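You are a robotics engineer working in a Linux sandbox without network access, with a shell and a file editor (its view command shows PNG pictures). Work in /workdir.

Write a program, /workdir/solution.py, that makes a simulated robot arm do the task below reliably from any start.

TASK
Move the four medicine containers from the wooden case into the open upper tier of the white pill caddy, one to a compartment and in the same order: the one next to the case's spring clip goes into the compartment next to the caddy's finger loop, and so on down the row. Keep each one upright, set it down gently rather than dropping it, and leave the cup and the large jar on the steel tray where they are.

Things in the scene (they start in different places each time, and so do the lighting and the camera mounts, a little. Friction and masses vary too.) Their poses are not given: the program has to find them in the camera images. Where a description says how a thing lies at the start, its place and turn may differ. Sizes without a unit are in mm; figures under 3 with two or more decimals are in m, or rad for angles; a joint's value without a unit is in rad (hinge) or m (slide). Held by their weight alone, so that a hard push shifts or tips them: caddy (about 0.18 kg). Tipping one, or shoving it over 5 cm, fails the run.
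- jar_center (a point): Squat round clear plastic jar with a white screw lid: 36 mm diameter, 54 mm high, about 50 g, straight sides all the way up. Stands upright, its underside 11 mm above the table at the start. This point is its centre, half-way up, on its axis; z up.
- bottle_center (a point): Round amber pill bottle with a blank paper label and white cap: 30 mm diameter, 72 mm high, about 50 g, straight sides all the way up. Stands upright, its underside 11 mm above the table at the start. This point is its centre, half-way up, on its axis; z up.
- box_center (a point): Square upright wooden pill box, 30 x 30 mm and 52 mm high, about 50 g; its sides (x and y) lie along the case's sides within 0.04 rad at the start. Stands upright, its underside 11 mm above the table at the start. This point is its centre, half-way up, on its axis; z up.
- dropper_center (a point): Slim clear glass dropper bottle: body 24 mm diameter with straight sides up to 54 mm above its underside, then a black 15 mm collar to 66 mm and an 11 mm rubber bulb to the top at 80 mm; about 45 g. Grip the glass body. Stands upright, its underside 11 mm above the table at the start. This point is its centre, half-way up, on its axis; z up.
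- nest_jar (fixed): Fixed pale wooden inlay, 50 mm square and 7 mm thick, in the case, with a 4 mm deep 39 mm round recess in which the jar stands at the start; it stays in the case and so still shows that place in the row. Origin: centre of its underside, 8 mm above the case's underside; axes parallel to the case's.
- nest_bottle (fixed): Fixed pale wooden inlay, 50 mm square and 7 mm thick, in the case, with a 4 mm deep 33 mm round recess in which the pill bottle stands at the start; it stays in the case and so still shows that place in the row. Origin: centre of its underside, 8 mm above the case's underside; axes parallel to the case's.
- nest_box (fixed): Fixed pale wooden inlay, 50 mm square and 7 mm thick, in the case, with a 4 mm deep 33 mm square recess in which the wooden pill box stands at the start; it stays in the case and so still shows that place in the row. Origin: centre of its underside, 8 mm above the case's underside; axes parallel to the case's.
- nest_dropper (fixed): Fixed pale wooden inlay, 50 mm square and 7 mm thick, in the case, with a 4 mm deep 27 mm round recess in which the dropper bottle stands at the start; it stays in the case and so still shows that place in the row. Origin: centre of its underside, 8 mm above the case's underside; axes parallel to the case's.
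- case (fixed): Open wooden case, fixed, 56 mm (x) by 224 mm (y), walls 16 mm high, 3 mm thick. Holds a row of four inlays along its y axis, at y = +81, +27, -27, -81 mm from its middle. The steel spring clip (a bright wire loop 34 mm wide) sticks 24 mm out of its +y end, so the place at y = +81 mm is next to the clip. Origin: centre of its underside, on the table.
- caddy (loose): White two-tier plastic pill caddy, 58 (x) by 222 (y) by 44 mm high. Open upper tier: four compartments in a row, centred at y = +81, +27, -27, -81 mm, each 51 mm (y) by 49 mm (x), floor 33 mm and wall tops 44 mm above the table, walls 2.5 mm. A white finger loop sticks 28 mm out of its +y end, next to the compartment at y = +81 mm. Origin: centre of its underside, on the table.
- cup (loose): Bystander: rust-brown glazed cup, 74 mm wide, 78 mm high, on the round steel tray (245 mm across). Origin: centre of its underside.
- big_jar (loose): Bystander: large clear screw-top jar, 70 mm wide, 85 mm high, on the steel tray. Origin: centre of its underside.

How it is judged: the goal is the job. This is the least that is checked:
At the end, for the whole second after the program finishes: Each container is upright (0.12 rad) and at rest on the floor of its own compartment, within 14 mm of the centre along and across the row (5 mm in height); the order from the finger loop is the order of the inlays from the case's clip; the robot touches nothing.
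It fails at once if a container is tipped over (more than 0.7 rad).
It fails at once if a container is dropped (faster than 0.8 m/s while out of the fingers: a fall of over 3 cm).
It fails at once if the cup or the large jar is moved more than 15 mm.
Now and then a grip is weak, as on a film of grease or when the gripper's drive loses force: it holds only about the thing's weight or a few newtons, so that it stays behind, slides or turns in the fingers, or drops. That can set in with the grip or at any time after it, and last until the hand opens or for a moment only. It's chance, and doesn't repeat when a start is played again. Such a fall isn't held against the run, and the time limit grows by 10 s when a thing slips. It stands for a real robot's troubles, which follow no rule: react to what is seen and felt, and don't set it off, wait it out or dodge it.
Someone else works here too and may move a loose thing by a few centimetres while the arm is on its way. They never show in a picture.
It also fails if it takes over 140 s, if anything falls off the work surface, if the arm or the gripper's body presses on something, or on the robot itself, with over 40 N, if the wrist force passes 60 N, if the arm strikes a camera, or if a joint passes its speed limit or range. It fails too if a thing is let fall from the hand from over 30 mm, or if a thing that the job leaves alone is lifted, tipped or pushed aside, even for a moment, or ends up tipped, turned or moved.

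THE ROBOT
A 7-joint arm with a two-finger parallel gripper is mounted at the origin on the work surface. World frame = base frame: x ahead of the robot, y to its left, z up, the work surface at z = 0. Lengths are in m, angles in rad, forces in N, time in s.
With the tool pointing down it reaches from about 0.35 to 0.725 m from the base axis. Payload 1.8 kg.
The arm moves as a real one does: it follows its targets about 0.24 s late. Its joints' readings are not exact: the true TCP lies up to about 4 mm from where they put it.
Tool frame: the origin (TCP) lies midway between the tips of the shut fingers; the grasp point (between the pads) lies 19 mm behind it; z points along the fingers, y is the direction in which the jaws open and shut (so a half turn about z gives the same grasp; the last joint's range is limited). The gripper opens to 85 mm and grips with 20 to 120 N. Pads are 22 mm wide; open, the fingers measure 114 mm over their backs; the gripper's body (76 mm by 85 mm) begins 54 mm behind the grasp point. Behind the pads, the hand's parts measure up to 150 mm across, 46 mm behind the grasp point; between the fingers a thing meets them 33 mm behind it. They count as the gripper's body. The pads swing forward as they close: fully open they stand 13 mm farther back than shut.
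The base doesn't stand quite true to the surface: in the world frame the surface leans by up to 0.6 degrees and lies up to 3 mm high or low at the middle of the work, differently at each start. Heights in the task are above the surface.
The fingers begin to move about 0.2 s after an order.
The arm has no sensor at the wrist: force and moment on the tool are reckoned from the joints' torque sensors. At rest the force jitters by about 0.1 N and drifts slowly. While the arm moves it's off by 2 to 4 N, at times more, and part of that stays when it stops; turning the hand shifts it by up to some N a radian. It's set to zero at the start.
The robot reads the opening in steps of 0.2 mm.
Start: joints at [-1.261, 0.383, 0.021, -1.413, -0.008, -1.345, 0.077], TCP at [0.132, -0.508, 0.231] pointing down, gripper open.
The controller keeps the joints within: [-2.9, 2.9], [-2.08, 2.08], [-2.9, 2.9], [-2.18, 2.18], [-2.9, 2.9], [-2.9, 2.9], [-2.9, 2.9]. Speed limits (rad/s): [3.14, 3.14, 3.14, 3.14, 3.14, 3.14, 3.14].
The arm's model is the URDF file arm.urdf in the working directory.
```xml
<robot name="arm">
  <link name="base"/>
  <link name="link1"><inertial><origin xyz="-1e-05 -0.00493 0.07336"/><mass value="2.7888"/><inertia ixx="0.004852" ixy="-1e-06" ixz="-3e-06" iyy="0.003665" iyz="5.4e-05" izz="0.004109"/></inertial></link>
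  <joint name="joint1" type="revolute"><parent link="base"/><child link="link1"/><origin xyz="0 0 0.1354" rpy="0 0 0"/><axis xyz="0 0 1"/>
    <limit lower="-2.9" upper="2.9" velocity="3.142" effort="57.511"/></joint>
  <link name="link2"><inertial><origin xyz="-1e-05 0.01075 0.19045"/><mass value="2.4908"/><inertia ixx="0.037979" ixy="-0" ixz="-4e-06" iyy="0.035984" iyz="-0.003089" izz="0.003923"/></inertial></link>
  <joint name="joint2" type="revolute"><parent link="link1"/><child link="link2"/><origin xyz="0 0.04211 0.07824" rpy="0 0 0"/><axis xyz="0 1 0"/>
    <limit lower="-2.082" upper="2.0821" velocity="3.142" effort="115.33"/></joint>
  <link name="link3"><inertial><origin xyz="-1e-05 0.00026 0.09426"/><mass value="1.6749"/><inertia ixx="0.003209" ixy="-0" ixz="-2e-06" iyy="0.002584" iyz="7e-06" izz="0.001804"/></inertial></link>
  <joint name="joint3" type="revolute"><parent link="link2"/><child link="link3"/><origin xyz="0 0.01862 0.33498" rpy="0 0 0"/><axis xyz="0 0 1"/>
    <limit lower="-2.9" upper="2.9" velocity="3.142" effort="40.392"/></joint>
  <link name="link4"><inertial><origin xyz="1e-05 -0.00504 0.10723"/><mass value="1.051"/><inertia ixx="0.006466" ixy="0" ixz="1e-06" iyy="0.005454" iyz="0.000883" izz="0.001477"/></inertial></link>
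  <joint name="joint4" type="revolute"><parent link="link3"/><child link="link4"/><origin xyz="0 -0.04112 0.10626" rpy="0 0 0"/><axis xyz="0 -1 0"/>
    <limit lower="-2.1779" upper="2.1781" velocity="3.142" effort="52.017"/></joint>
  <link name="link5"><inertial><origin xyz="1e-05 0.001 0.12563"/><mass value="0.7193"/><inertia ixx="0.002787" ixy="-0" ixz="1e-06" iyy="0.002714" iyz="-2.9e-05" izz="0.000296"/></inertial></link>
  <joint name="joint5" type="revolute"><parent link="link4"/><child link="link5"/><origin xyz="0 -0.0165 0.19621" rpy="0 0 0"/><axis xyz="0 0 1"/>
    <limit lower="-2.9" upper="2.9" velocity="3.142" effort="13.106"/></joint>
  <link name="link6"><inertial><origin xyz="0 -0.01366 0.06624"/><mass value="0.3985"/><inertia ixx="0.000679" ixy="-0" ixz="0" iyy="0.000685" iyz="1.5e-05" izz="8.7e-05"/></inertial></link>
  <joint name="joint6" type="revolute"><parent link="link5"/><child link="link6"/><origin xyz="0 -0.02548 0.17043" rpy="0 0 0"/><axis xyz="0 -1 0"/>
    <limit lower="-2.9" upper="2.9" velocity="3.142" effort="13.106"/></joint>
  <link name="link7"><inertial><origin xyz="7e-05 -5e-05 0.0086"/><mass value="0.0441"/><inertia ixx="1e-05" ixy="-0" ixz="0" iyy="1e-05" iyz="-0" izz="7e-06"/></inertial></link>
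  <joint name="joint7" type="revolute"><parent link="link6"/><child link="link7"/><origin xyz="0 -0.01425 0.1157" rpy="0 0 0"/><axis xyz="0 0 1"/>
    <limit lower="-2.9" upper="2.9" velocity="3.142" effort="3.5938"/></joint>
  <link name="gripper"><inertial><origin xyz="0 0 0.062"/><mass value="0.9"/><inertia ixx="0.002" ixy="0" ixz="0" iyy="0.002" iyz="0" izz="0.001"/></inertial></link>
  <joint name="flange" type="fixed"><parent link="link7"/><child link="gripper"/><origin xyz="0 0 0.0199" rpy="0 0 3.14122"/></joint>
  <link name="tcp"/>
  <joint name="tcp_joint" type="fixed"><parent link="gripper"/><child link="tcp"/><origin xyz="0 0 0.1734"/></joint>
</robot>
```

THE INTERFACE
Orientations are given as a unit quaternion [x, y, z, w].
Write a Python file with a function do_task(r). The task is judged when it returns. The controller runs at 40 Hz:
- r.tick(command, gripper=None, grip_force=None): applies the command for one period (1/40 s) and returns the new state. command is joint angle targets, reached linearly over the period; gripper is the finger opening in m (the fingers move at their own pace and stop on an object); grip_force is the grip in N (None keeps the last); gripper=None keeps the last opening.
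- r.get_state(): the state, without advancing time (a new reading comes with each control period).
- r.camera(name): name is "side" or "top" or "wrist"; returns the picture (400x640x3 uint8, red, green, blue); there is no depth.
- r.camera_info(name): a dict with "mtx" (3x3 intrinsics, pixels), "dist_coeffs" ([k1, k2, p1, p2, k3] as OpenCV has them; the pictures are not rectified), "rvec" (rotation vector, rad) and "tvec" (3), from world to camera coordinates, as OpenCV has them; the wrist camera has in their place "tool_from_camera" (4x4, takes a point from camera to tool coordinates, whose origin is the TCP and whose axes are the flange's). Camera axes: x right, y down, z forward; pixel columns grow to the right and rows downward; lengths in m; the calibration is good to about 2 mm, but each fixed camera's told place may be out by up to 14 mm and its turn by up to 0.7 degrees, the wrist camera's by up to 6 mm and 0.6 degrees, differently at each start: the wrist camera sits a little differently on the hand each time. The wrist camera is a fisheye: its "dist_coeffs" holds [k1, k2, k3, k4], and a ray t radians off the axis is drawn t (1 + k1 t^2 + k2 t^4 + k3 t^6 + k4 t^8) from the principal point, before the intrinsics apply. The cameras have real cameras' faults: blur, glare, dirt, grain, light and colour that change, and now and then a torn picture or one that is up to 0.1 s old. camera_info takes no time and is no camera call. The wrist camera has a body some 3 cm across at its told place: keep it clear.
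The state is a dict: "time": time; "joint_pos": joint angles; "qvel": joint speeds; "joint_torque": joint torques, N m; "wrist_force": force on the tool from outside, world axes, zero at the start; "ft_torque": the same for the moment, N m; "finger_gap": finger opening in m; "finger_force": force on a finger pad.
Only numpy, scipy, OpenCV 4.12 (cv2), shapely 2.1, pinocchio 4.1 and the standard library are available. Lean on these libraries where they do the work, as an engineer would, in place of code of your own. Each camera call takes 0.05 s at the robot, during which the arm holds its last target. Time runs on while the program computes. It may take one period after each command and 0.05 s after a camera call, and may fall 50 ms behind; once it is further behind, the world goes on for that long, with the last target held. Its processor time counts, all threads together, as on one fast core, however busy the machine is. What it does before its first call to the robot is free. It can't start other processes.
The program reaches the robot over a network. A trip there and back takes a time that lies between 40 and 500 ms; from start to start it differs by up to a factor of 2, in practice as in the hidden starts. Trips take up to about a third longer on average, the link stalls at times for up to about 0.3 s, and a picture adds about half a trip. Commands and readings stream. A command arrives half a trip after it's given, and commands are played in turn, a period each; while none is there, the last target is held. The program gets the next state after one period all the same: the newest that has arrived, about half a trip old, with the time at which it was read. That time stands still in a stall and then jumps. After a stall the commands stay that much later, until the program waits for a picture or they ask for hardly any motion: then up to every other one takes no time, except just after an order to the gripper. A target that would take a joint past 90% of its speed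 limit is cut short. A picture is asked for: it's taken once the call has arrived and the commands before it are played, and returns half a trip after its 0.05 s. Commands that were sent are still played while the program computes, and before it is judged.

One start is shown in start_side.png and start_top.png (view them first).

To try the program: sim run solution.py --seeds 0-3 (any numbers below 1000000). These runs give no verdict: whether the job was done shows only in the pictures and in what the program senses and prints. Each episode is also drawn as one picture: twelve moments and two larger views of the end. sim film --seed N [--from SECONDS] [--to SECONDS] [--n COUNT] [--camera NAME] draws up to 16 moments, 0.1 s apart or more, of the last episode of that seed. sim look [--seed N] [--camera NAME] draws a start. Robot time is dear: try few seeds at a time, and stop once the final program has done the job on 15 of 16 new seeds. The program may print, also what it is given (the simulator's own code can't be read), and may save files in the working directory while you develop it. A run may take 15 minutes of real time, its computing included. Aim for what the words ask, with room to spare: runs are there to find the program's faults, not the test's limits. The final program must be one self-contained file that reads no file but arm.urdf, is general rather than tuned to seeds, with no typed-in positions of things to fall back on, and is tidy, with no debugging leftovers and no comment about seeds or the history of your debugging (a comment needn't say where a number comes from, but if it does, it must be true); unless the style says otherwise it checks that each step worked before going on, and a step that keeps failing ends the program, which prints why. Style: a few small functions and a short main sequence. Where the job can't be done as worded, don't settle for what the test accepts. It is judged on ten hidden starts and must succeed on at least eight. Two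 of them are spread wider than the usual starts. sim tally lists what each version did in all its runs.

```bash
cd /workdir; ls -la; sim --help; nproc; python3 --version
```

View /workdir/start_side.png

View /workdir/start_top.png

```text
total 632
drwxr-xr-x  3 agent agent   4096 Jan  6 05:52 .
drwxr-xr-x 23 root  root    4096 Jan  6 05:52 ..
-rw-r--r--  1 agent agent   3451 Jan  1  1970 arm.urdf
drwxr-xr-x  2 agent agent   4096 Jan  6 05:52 pics
-rw-r--r--  1 agent agent 327631 Jan  1  1970 start_side.png
-rw-r--r--  1 agent agent 300092 Jan  1  1970 start_top.png
usage: sim [-h] {run,look,film,tally} ...

positional arguments:
  {run,look,film,tally}

options:
  -h, --help            show this help message and exit
4
Python 3.13.15
```

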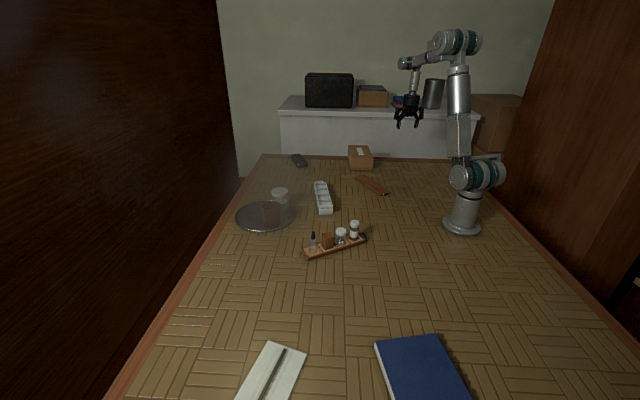

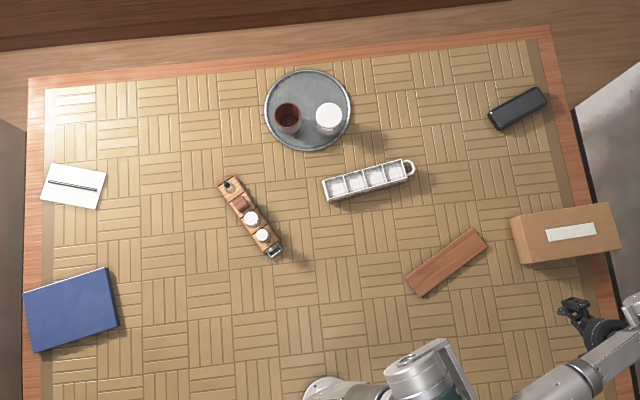

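```bash
cd /workdir; ls pics; for c in run look film tally; do sim $c --help; done; cat arm.urdf | head -5; python3 -c "import matplotlib; print(matplotlib.__version__)"; pip list 2>/dev/null
```

```bash
cd /workdir; time sim look --seed 1 --camera top; sim look --seed 1 --camera wrist; ls pics
```

```text
usage: sim run [-h] [--seeds SEEDS] [--film] program

positional arguments:
  program

options:
  -h, --help     show this help message and exit
  --seeds SEEDS
  --film
usage: sim look [-h] [--seed SEED] [--camera CAMERA]

options:
  -h, --help       show this help message and exit
  --seed SEED
  --camera CAMERA
usage: sim film [-h] [--seed SEED] [--from START] [--to STOP] [--n N]
                [--camera CAMERA]

options:
  -h, --help       show this help message and exit
  --seed SEED
  --from START
  --to STOP
  --n N
  --camera CAMERA
usage: sim tally [-h] [program]

positional arguments:
  program

options:
  -h, --help  show this help message and exit
<robot name="arm">
  <link name="base"/>
  <link name="link1"><inertial><origin xyz="-1e-05 -0.00493 0.07336"/><mass value="2.7888"/><inertia ixx="0.004852" ixy="-1e-06" ixz="-3e-06" iyy="0.003665" iyz="5.4e-05" izz="0.004109"/></inertial></link>
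  <joint name="joint1" type="revolute"><parent link="base"/><child link="link1"/><origin xyz="0 0 0.1354" rpy="0 0 0"/><axis xyz="0 0 1"/>
    <limit lower="-2.9" upper="2.9" velocity="3.142" effort="57.511"/></joint>
Traceback (most recent call last):
  File "<string>", line 1, in <module>
    import matplotlib; print(matplotlib.__version__)
    ^^^^^^^^^^^^^^^^^
ModuleNotFoundError: No module named 'matplotlib'
```

```text
picture: /workdir/pics/look_1.png
picture: /workdir/pics/look_2.png
look_1.png
look_2.png

real	0m3.716s
user	0m0.037s
sys	0m0.004s
```

View /workdir/pics/look_1.png

View /workdir/pics/look_2.png

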